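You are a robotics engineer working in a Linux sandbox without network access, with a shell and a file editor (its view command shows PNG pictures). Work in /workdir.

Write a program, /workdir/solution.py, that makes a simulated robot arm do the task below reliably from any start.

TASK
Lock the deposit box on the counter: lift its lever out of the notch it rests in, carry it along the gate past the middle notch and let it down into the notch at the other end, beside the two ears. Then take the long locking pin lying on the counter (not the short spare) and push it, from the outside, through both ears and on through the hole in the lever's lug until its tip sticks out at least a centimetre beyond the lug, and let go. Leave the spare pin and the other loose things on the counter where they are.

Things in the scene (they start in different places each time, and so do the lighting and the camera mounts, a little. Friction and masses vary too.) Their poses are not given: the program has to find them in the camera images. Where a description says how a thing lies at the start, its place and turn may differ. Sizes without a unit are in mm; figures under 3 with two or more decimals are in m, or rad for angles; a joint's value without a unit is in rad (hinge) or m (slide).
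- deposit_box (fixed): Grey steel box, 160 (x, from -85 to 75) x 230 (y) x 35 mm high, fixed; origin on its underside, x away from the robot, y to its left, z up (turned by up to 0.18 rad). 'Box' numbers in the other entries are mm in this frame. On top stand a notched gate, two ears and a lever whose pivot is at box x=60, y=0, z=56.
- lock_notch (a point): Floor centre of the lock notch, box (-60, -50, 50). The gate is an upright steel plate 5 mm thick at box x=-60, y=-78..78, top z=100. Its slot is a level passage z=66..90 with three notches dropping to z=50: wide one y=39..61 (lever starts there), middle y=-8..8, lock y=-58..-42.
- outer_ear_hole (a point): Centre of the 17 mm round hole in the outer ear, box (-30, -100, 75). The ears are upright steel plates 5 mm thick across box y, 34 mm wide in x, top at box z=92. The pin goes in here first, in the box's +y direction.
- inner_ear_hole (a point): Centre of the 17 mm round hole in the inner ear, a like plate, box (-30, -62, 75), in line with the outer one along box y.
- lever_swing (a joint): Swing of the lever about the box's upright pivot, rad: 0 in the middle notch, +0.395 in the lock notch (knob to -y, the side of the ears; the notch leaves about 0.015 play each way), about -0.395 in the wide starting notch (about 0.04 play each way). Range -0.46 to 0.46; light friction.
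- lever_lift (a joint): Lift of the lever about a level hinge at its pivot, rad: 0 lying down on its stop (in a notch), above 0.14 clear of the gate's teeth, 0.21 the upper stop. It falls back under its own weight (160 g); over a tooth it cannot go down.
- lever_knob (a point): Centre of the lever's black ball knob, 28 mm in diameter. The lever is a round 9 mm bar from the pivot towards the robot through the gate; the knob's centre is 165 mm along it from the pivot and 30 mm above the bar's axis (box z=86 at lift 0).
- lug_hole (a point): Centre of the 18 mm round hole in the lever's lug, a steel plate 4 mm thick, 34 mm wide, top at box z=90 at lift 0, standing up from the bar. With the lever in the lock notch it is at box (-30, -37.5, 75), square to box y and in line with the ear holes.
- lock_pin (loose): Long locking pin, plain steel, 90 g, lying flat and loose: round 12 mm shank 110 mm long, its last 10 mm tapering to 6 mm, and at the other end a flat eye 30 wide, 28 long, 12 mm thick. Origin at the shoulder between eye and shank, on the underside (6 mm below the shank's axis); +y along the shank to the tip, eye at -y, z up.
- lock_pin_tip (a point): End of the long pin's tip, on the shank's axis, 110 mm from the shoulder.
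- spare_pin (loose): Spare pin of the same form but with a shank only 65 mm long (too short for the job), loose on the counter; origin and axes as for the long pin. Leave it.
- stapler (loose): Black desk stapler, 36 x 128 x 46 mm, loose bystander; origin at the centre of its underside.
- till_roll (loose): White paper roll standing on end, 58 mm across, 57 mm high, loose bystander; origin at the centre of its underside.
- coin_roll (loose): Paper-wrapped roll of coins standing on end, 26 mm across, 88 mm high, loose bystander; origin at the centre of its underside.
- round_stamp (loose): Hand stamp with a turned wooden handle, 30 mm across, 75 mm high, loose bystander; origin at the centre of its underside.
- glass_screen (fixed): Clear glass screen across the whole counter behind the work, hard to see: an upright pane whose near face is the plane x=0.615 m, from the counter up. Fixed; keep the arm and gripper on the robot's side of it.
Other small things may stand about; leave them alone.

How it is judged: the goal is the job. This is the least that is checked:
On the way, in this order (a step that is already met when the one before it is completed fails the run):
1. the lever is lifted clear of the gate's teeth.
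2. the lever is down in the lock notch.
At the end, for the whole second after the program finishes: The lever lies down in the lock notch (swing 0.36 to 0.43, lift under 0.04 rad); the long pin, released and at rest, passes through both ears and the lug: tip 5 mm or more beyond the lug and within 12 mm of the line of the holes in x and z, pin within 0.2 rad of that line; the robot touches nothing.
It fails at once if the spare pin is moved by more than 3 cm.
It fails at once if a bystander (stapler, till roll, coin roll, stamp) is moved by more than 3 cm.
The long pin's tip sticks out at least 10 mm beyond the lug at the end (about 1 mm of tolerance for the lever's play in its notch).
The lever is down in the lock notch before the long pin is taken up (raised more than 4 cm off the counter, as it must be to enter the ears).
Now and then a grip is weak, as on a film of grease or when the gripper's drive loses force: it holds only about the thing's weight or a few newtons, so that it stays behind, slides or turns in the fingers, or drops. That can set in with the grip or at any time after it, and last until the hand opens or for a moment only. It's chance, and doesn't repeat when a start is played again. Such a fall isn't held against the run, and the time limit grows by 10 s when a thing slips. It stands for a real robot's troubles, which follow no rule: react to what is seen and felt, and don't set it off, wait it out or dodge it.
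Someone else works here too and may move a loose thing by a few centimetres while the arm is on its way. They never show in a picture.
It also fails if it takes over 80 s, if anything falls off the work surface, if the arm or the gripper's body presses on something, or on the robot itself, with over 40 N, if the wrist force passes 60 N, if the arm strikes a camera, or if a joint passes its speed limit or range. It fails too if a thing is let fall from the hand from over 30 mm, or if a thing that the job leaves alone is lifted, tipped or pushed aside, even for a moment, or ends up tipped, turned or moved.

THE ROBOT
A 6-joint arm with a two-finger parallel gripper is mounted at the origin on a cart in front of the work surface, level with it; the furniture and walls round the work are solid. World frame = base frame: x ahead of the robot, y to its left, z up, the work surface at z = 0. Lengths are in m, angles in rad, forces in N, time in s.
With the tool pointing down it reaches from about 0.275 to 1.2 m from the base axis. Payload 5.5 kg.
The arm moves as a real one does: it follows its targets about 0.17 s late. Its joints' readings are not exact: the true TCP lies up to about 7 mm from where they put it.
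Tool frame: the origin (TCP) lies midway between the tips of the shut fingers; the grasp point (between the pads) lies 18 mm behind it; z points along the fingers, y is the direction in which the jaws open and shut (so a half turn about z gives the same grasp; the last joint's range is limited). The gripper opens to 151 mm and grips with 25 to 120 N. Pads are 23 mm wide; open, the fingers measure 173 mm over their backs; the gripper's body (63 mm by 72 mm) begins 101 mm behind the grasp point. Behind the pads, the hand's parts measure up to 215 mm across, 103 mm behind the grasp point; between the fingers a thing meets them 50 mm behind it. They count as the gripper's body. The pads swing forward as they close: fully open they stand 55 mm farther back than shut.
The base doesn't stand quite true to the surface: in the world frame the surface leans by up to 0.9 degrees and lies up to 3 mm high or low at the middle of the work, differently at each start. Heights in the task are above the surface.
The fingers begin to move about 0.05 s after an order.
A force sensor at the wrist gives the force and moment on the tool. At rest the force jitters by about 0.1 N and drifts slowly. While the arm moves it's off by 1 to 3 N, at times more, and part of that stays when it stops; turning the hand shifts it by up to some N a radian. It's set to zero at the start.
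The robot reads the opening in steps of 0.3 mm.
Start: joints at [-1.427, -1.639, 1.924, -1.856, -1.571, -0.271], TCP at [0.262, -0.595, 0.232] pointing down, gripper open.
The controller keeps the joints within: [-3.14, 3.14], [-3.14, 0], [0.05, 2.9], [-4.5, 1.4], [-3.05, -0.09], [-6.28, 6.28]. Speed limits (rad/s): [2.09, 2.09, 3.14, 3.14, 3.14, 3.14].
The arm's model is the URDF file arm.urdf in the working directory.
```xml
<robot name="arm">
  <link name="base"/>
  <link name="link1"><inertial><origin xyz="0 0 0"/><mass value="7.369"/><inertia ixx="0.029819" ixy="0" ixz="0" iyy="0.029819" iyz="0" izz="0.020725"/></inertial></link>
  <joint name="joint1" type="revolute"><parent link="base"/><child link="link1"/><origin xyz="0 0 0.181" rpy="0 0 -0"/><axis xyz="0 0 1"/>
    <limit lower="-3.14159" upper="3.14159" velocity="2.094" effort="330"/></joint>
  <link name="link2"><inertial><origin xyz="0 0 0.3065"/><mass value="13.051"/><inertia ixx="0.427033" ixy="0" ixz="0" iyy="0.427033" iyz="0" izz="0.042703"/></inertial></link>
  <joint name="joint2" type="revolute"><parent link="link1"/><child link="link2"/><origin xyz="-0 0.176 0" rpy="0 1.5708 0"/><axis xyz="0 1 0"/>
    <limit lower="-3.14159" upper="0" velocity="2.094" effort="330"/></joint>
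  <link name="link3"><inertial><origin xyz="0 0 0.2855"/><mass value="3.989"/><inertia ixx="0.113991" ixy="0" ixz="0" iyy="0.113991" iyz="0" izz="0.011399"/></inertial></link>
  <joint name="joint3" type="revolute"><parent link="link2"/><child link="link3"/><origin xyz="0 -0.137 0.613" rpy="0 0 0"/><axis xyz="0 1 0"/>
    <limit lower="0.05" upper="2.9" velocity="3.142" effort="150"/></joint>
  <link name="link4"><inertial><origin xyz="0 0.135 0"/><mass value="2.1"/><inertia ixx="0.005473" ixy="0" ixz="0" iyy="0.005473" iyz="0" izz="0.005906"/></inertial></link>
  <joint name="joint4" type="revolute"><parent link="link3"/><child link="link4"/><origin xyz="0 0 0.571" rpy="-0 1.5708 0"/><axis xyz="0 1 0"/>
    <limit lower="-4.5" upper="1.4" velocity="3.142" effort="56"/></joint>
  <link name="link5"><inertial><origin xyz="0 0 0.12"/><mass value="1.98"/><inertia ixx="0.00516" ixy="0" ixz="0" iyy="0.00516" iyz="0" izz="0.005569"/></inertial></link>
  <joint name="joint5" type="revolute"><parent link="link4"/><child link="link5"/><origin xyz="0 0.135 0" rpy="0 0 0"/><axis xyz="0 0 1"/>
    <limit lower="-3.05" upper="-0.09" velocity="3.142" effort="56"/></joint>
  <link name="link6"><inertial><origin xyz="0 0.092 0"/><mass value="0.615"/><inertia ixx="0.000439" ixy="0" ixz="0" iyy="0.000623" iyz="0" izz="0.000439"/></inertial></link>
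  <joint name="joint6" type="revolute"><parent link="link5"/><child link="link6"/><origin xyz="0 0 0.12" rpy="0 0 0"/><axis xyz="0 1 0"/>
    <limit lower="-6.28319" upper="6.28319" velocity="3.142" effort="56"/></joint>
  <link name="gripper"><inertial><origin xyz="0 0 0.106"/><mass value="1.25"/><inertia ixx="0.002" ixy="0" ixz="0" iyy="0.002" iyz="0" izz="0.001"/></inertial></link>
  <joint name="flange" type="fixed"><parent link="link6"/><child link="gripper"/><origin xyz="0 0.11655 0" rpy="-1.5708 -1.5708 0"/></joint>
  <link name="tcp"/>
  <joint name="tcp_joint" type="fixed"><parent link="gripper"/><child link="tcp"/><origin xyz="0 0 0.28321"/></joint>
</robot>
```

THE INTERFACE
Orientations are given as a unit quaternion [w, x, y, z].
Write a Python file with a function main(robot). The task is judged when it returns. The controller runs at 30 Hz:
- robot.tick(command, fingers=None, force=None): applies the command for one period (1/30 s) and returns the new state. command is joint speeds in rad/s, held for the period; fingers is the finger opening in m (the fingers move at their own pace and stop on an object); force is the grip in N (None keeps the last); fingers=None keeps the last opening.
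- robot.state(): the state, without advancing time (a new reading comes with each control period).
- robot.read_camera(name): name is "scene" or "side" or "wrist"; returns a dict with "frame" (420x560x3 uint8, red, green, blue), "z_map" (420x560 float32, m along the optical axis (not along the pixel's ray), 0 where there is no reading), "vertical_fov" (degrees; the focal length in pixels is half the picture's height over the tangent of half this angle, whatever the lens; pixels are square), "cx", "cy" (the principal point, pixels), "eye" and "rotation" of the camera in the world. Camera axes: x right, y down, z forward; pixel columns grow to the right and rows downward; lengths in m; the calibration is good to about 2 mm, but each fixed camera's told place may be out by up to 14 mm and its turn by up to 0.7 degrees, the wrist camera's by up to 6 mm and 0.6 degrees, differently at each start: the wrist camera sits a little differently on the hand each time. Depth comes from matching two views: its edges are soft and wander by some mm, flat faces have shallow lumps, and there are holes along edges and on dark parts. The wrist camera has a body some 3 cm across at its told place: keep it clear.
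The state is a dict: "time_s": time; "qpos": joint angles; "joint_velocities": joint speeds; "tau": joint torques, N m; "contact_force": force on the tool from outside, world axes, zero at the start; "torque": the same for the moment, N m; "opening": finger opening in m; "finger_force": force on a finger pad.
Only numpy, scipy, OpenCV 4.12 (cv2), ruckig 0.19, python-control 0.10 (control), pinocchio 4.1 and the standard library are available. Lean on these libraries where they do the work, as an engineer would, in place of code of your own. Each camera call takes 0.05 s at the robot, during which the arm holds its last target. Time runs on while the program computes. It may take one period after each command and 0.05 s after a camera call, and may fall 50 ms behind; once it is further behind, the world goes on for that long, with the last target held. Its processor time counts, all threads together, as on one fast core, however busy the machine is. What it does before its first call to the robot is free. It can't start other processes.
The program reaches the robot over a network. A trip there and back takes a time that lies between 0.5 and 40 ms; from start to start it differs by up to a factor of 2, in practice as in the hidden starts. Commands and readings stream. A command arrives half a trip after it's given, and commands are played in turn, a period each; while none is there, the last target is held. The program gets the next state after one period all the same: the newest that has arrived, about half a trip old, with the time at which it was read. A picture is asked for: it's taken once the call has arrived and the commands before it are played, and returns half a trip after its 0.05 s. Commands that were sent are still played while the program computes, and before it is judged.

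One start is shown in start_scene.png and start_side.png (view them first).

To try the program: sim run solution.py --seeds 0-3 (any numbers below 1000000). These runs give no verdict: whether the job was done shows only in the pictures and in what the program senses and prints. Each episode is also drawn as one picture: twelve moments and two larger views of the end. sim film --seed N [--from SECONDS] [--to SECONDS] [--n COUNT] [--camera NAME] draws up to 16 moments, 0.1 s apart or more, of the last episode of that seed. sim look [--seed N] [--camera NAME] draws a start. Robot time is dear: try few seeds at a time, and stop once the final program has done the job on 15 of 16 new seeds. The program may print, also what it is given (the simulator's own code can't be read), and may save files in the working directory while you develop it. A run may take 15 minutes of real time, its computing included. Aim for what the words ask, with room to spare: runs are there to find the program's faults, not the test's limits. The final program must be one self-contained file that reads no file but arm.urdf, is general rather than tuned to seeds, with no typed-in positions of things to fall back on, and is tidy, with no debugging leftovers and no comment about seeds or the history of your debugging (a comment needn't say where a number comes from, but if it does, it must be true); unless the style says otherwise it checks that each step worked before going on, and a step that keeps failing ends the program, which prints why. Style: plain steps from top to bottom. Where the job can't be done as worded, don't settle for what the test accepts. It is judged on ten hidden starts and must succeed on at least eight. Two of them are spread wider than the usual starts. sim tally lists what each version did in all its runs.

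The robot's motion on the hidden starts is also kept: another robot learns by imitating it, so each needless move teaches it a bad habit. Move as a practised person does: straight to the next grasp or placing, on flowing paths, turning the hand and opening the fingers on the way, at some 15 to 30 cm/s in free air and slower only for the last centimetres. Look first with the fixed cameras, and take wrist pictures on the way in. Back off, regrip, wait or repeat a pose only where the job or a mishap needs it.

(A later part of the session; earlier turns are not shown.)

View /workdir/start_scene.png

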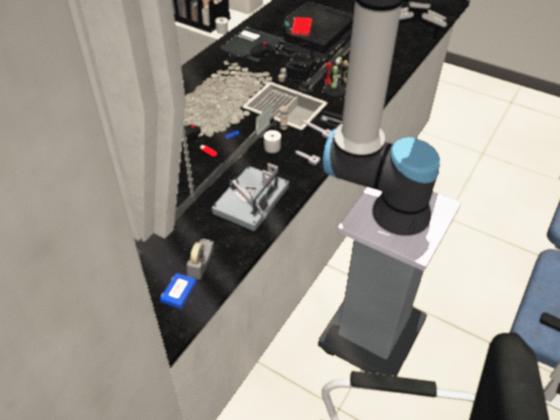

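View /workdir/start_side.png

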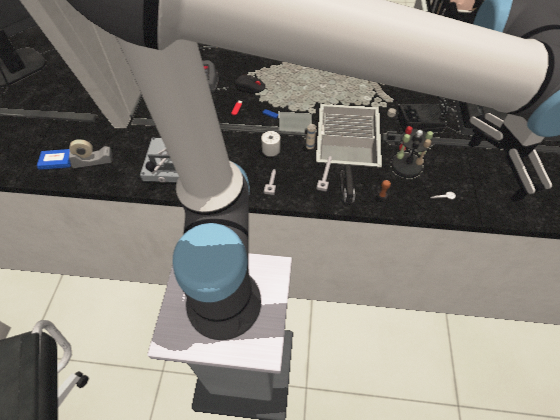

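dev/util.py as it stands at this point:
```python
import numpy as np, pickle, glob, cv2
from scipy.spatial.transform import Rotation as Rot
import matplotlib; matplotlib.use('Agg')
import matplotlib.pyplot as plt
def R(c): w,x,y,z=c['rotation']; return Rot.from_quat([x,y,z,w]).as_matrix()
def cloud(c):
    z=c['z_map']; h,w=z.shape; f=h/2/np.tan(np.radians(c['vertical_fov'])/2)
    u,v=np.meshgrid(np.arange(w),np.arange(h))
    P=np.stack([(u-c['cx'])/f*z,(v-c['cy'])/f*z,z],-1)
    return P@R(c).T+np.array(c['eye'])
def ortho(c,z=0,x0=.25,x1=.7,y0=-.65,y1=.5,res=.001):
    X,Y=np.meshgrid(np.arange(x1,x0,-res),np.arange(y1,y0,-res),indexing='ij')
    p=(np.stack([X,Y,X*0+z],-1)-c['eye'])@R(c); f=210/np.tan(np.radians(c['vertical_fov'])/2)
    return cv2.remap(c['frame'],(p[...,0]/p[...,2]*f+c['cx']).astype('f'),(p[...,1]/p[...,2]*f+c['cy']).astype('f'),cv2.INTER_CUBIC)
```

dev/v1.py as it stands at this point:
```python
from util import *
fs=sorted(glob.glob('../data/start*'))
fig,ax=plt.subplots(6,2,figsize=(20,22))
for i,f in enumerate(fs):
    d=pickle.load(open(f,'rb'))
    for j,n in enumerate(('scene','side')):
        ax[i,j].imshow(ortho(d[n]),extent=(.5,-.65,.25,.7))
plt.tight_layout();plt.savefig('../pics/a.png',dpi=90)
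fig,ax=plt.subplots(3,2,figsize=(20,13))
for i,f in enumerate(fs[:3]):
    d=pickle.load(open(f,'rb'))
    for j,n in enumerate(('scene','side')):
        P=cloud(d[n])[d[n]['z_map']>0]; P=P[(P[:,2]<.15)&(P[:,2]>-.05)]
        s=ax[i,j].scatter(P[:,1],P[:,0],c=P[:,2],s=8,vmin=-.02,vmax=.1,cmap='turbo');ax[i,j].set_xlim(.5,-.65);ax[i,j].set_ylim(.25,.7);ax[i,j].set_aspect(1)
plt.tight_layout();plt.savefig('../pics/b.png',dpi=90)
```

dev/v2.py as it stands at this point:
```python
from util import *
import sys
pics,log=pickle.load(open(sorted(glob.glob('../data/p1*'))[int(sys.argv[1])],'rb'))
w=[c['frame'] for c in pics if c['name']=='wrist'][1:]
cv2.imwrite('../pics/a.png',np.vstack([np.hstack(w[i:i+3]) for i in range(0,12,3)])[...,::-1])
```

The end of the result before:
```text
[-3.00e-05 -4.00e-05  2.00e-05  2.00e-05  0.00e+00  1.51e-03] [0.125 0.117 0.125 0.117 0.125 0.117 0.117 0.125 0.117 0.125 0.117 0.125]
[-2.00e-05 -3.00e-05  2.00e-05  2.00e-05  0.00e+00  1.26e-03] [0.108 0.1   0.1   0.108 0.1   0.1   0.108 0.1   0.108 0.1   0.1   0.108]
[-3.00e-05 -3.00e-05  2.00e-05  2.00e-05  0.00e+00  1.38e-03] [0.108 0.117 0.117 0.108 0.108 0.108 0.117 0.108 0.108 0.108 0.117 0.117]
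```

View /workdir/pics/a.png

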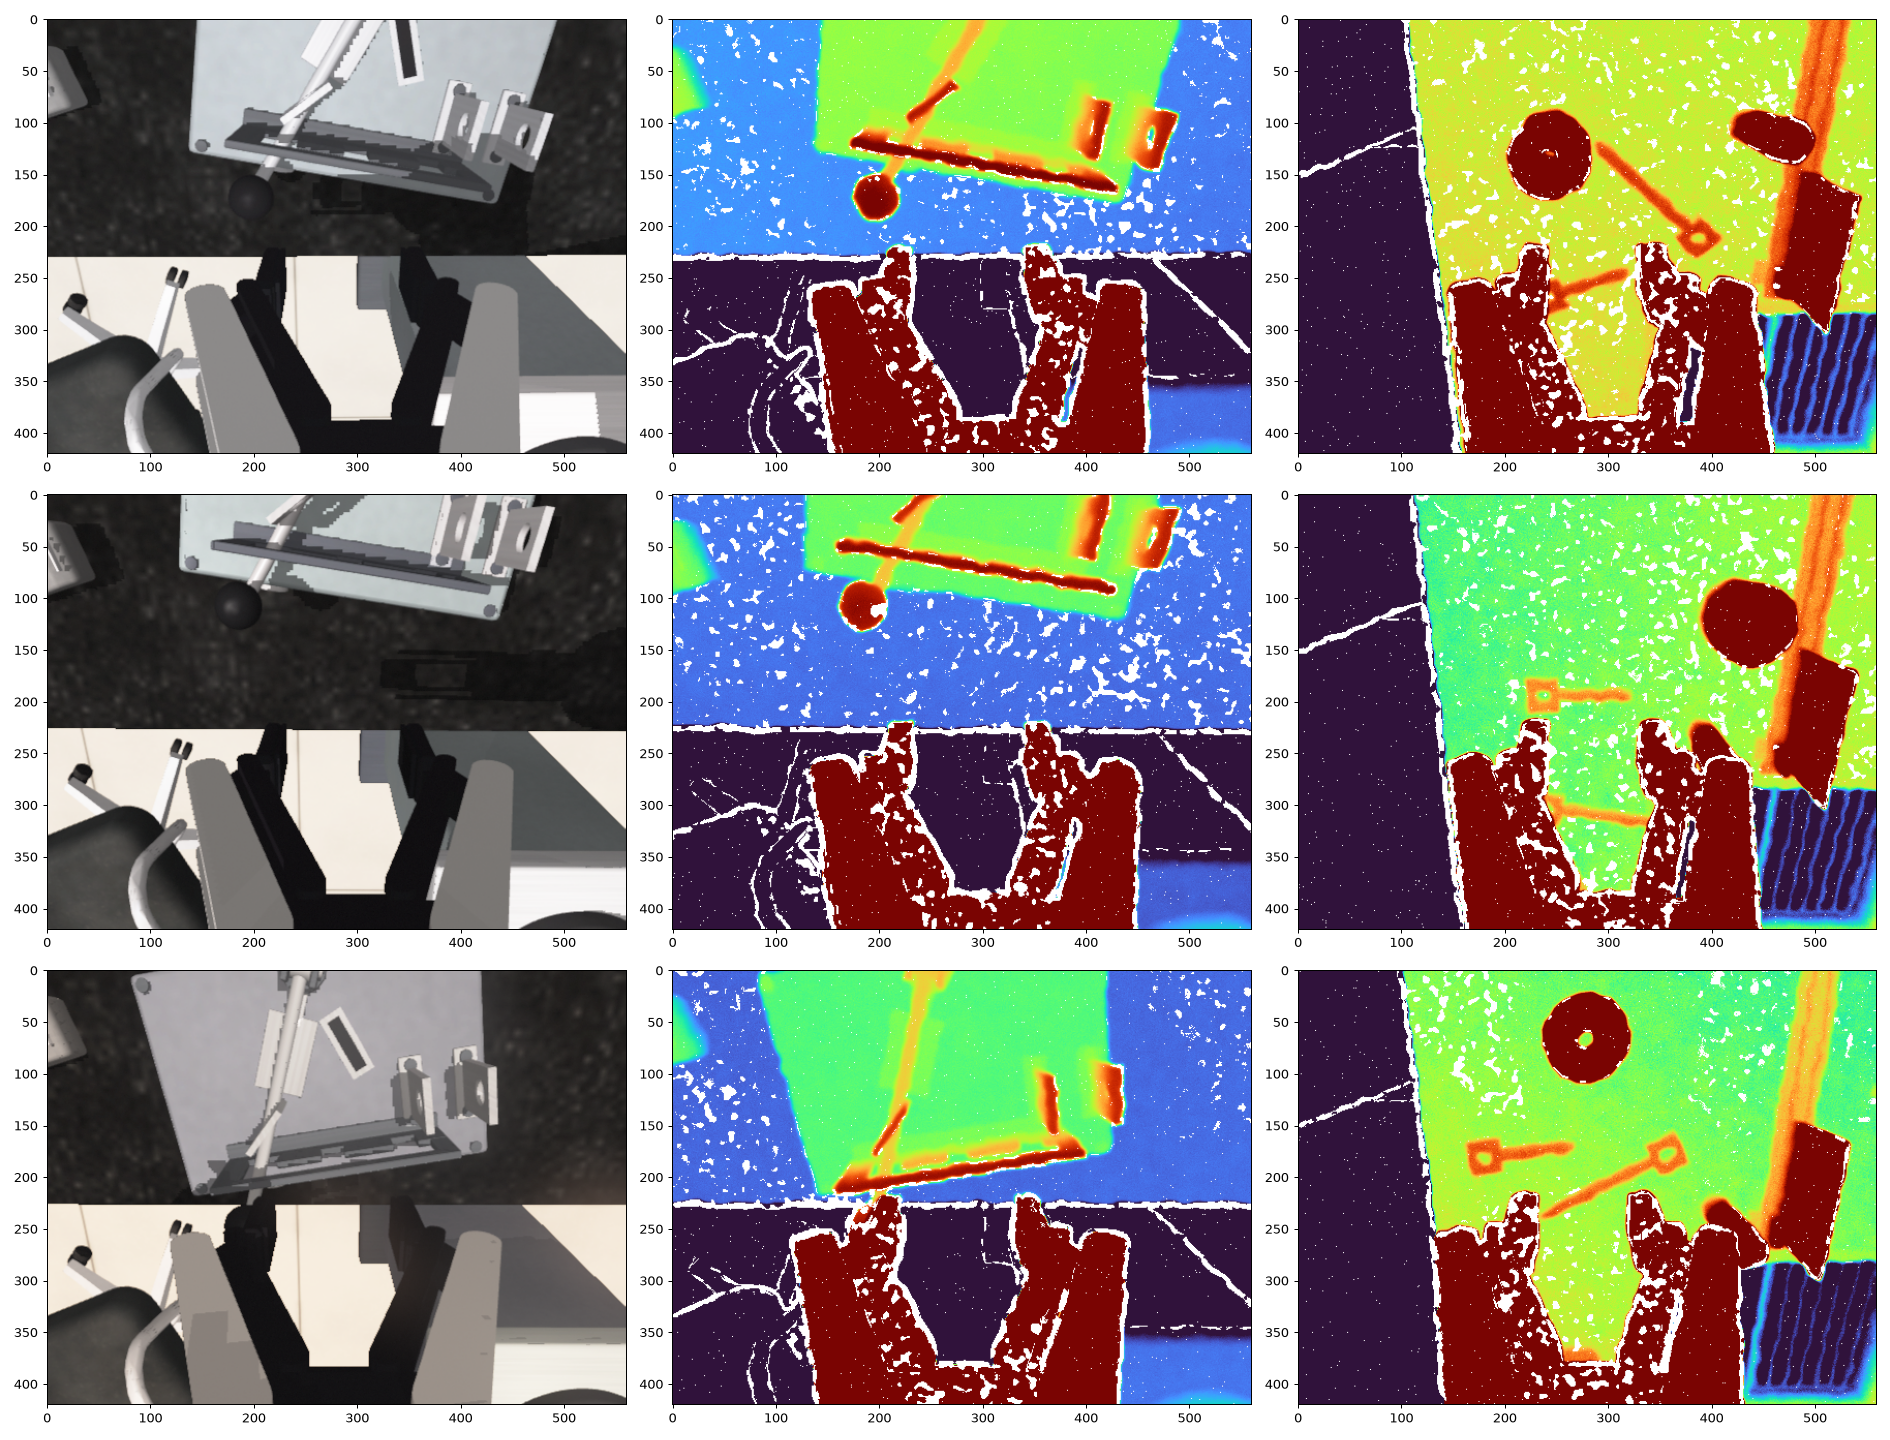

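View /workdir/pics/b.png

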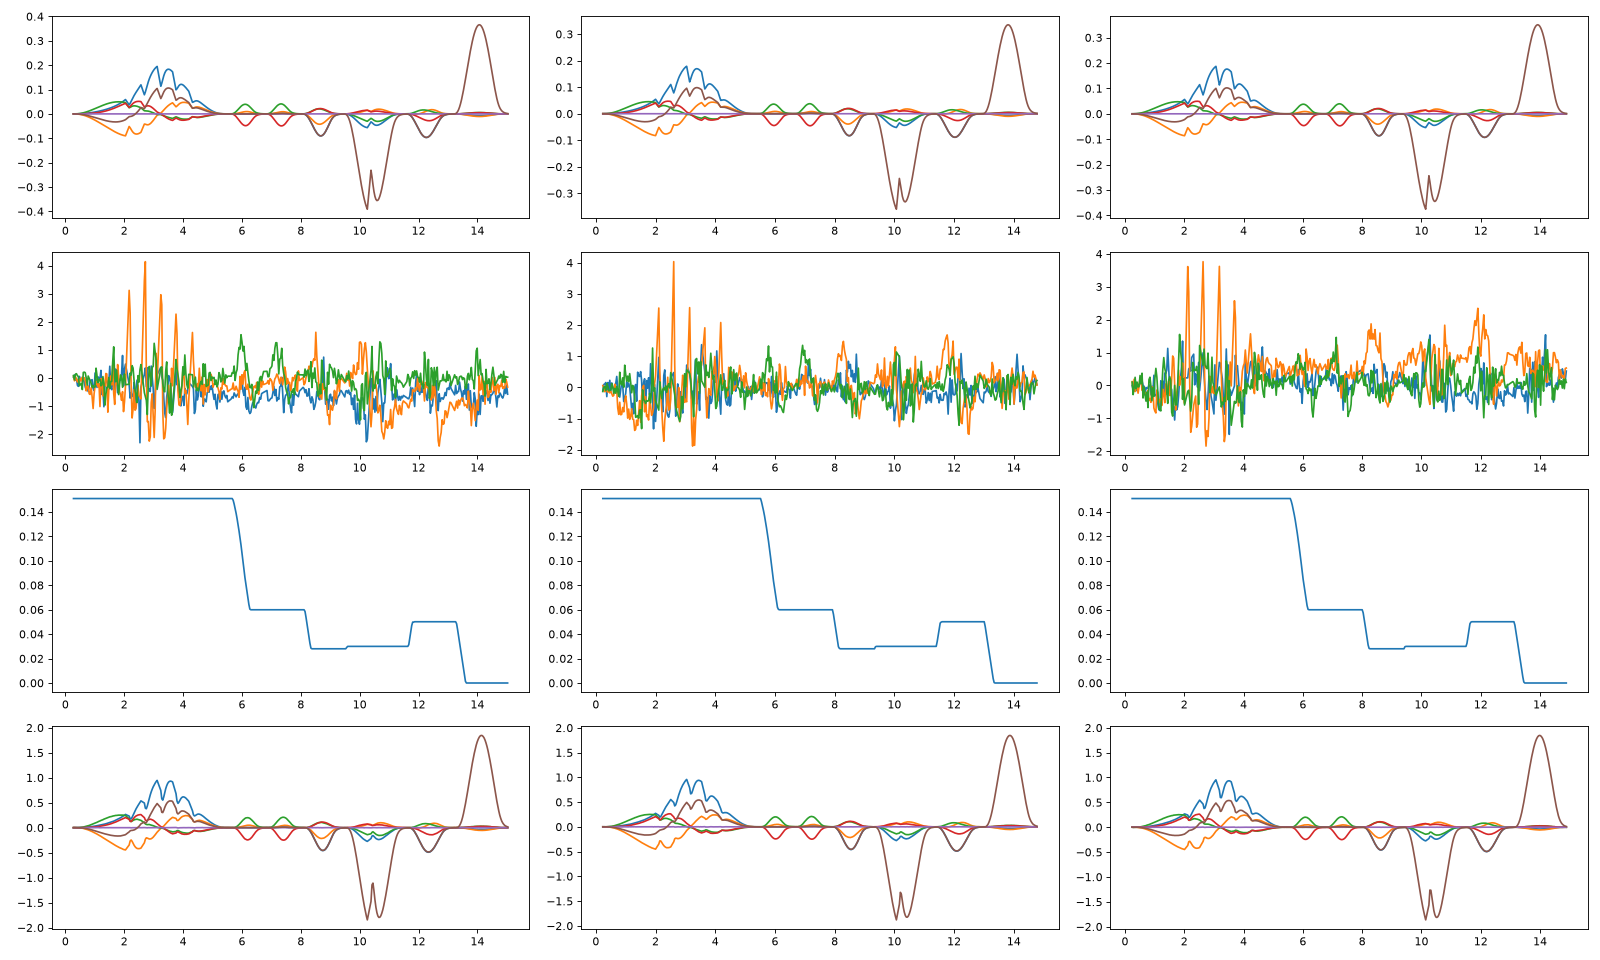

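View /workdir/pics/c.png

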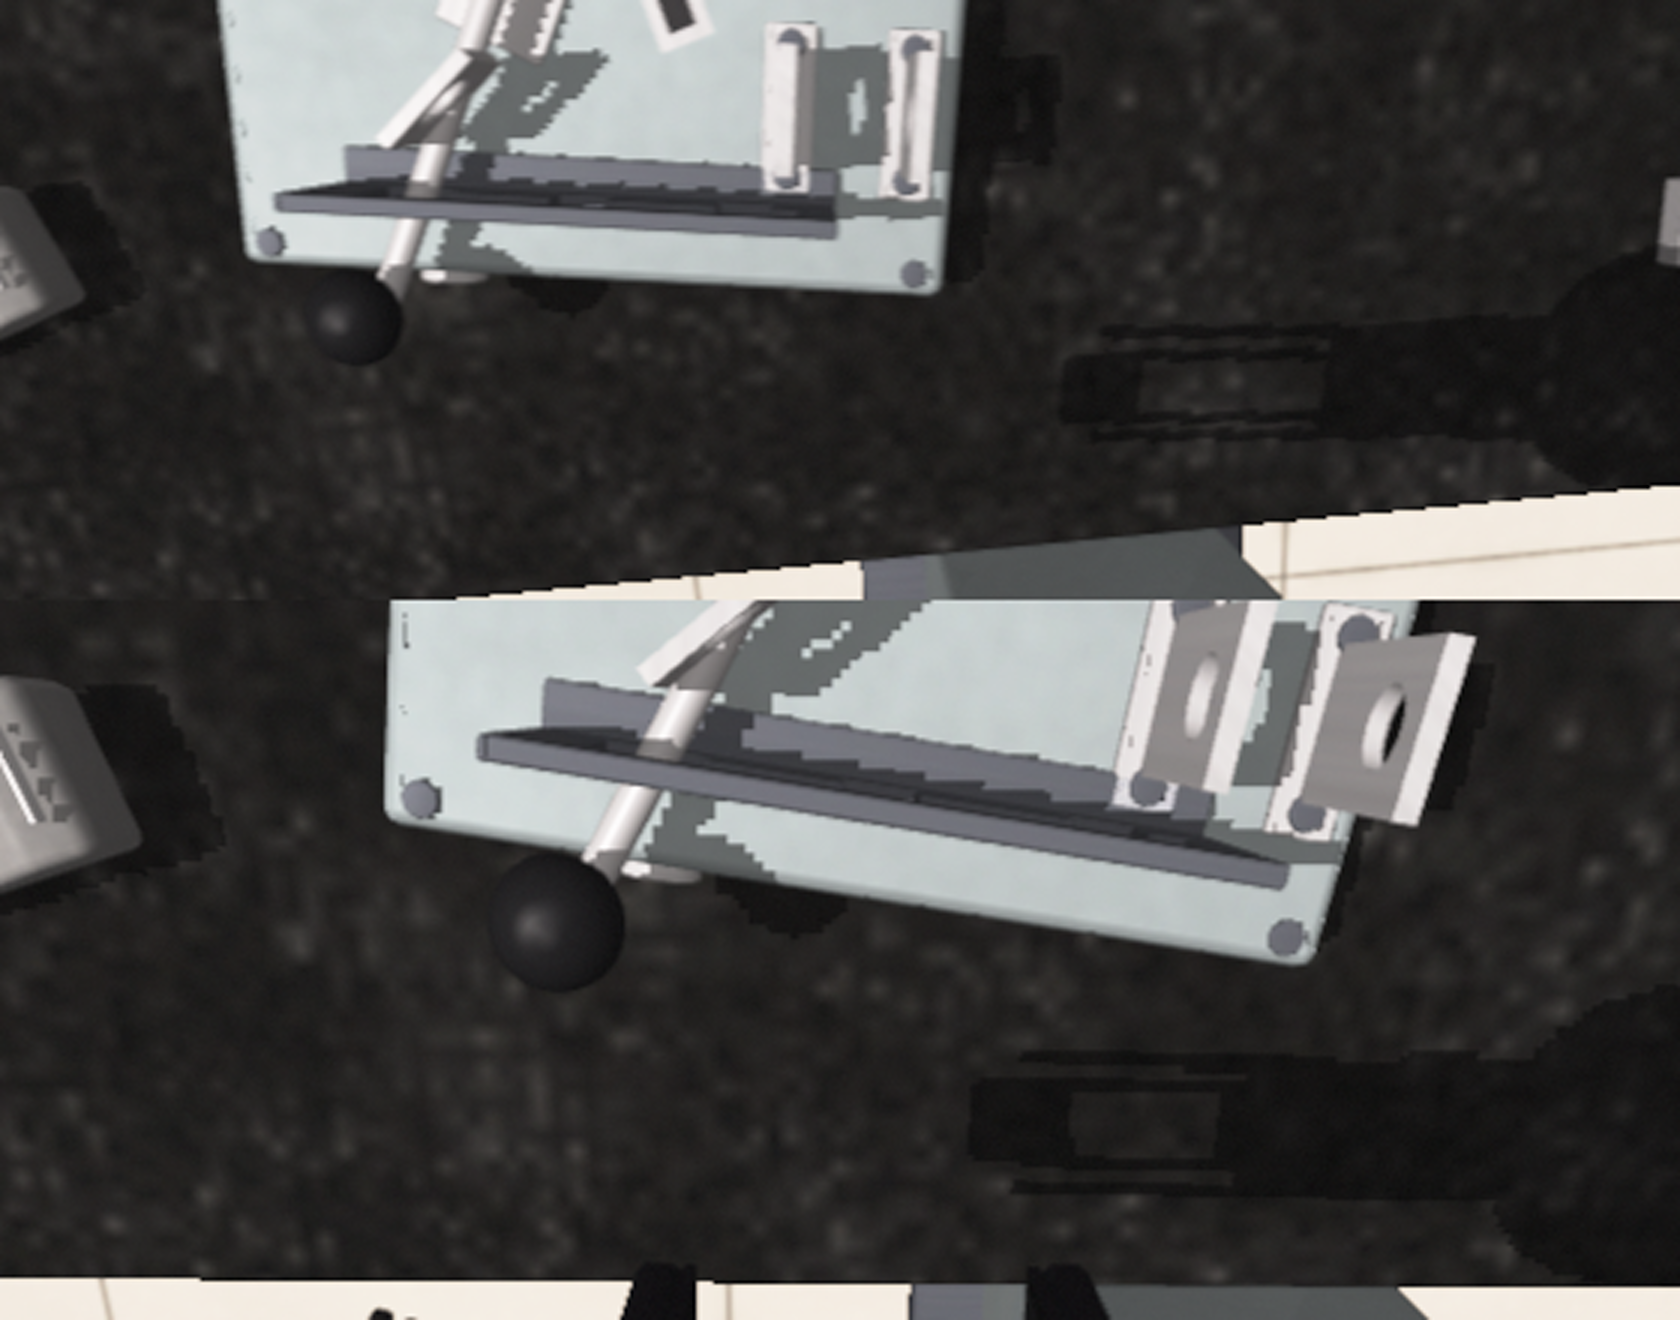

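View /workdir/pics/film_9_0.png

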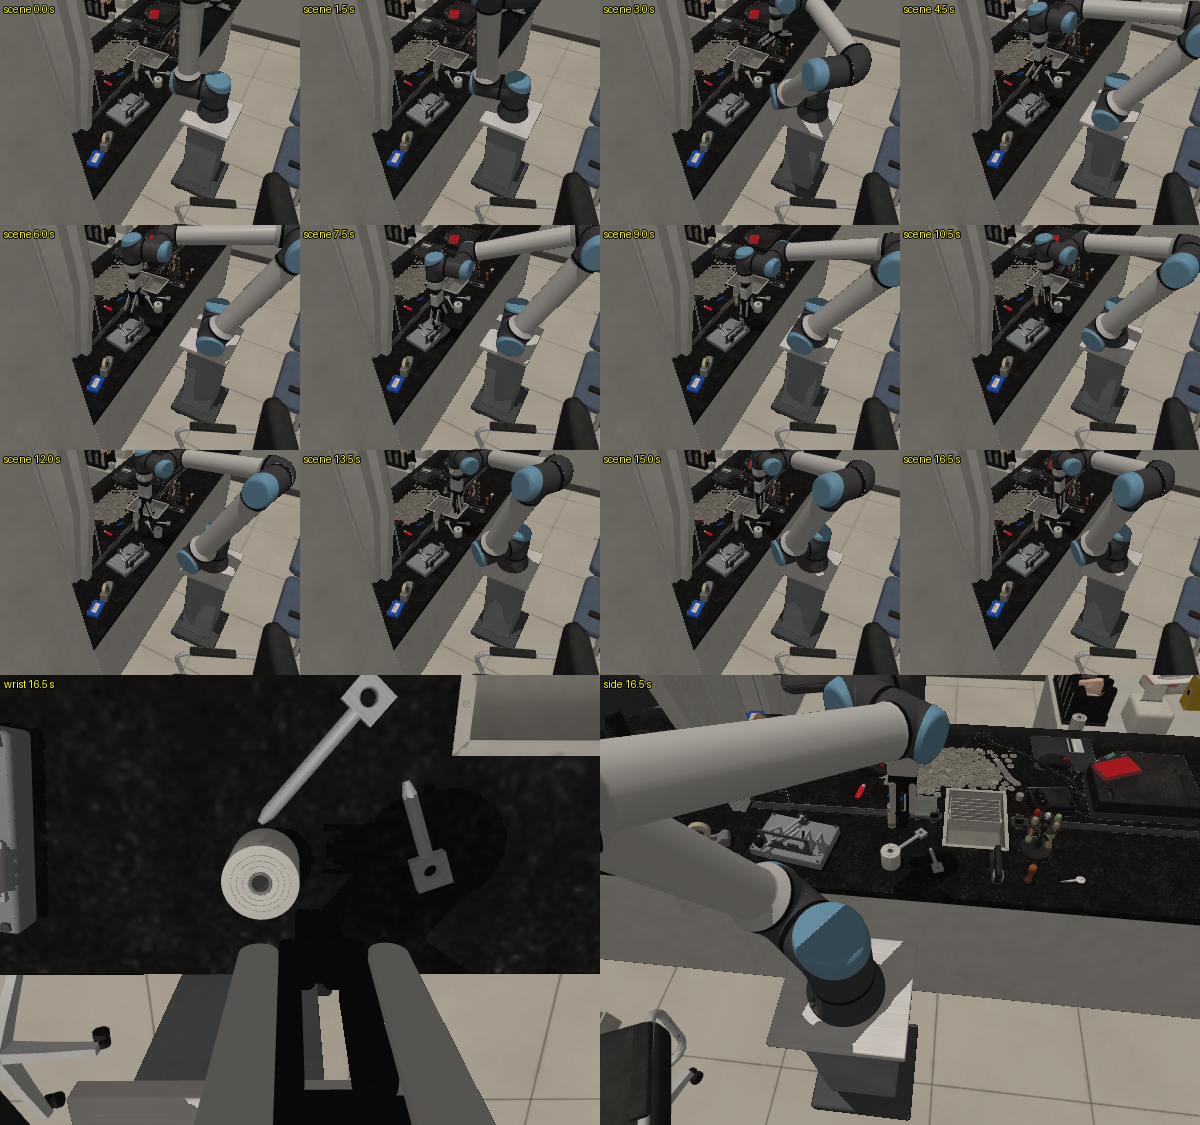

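```bash
cd /workdir/dev; cat > v4.py <<'E'
from util import *
X=np.array([[-4.6e-04,-.93232,-.36163,.09884],[1,-8e-4,7.7e-4,-.00711],[-1.01e-3,-.36162,.93232,-.22348],[0,0,0,1]])
def tool(c):
    z=c['z_map']; h,w=z.shape; f=h/2/np.tan(np.radians(c['vertical_fov'])/2)
    u,v=np.meshgrid(np.arange(w),np.arange(h))
    P=np.stack([(u-c['cx'])/f*z,(v-c['cy'])/f*z,z],-1)
    return P@X[:3,:3].T+X[:3,3]
if __name__=='__main__':
  fs=sorted(glob.glob('../data/start*'))
  fig,ax=plt.subplots(4,1,figsize=(20,24))
  for i in range(2):
    c=pickle.load(open(fs[i*3],'rb'))['wrist']
    ax[i].imshow((c['frame']/255.)**.6); ax[i].set_ylim(420,240)
  pics,log=pickle.load(open(sorted(glob.glob('../data/p1*'))[0],'rb')); w=[c for c in pics if c['name']=='wrist']
  c=w[4]; ax[2].imshow((c['frame']/255.)**.6); ax[2].set_ylim(420,240)
  P=tool(c); m=ax[3].imshow(np.where(c['z_map']>0,P[...,0],np.nan),vmin=-.02,vmax=.03,cmap='turbo');ax[3].set_ylim(420,240)
  plt.tight_layout();plt.savefig('../pics/a.png',dpi=85)
  fig,ax=plt.subplots(2,3,figsize=(21,14))
  for i,k in enumerate((4,7,9)):
    c=w[k];P=tool(c)[(c['z_map']>0)&(c['z_map']<.26)]*1000
    ax[0,i].scatter(P[:,1],P[:,2],c=P[:,0],s=1,vmin=-20,vmax=30,cmap='turbo');ax[0,i].set_aspect(1);ax[0,i].grid();ax[0,i].set_ylim(-140,10)
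    ax[1,i].scatter(P[:,0],P[:,2],c=P[:,1],s=1,cmap='turbo');ax[1,i].set_aspect(1);ax[1,i].grid();ax[1,i].set_ylim(-140,10);ax[1,i].set_xlim(-40,40)
  plt.tight_layout();plt.savefig('../pics/b.png',dpi=85)
E
python3 v4.py
```

View /workdir/pics/a.png

View /workdir/pics/b.png

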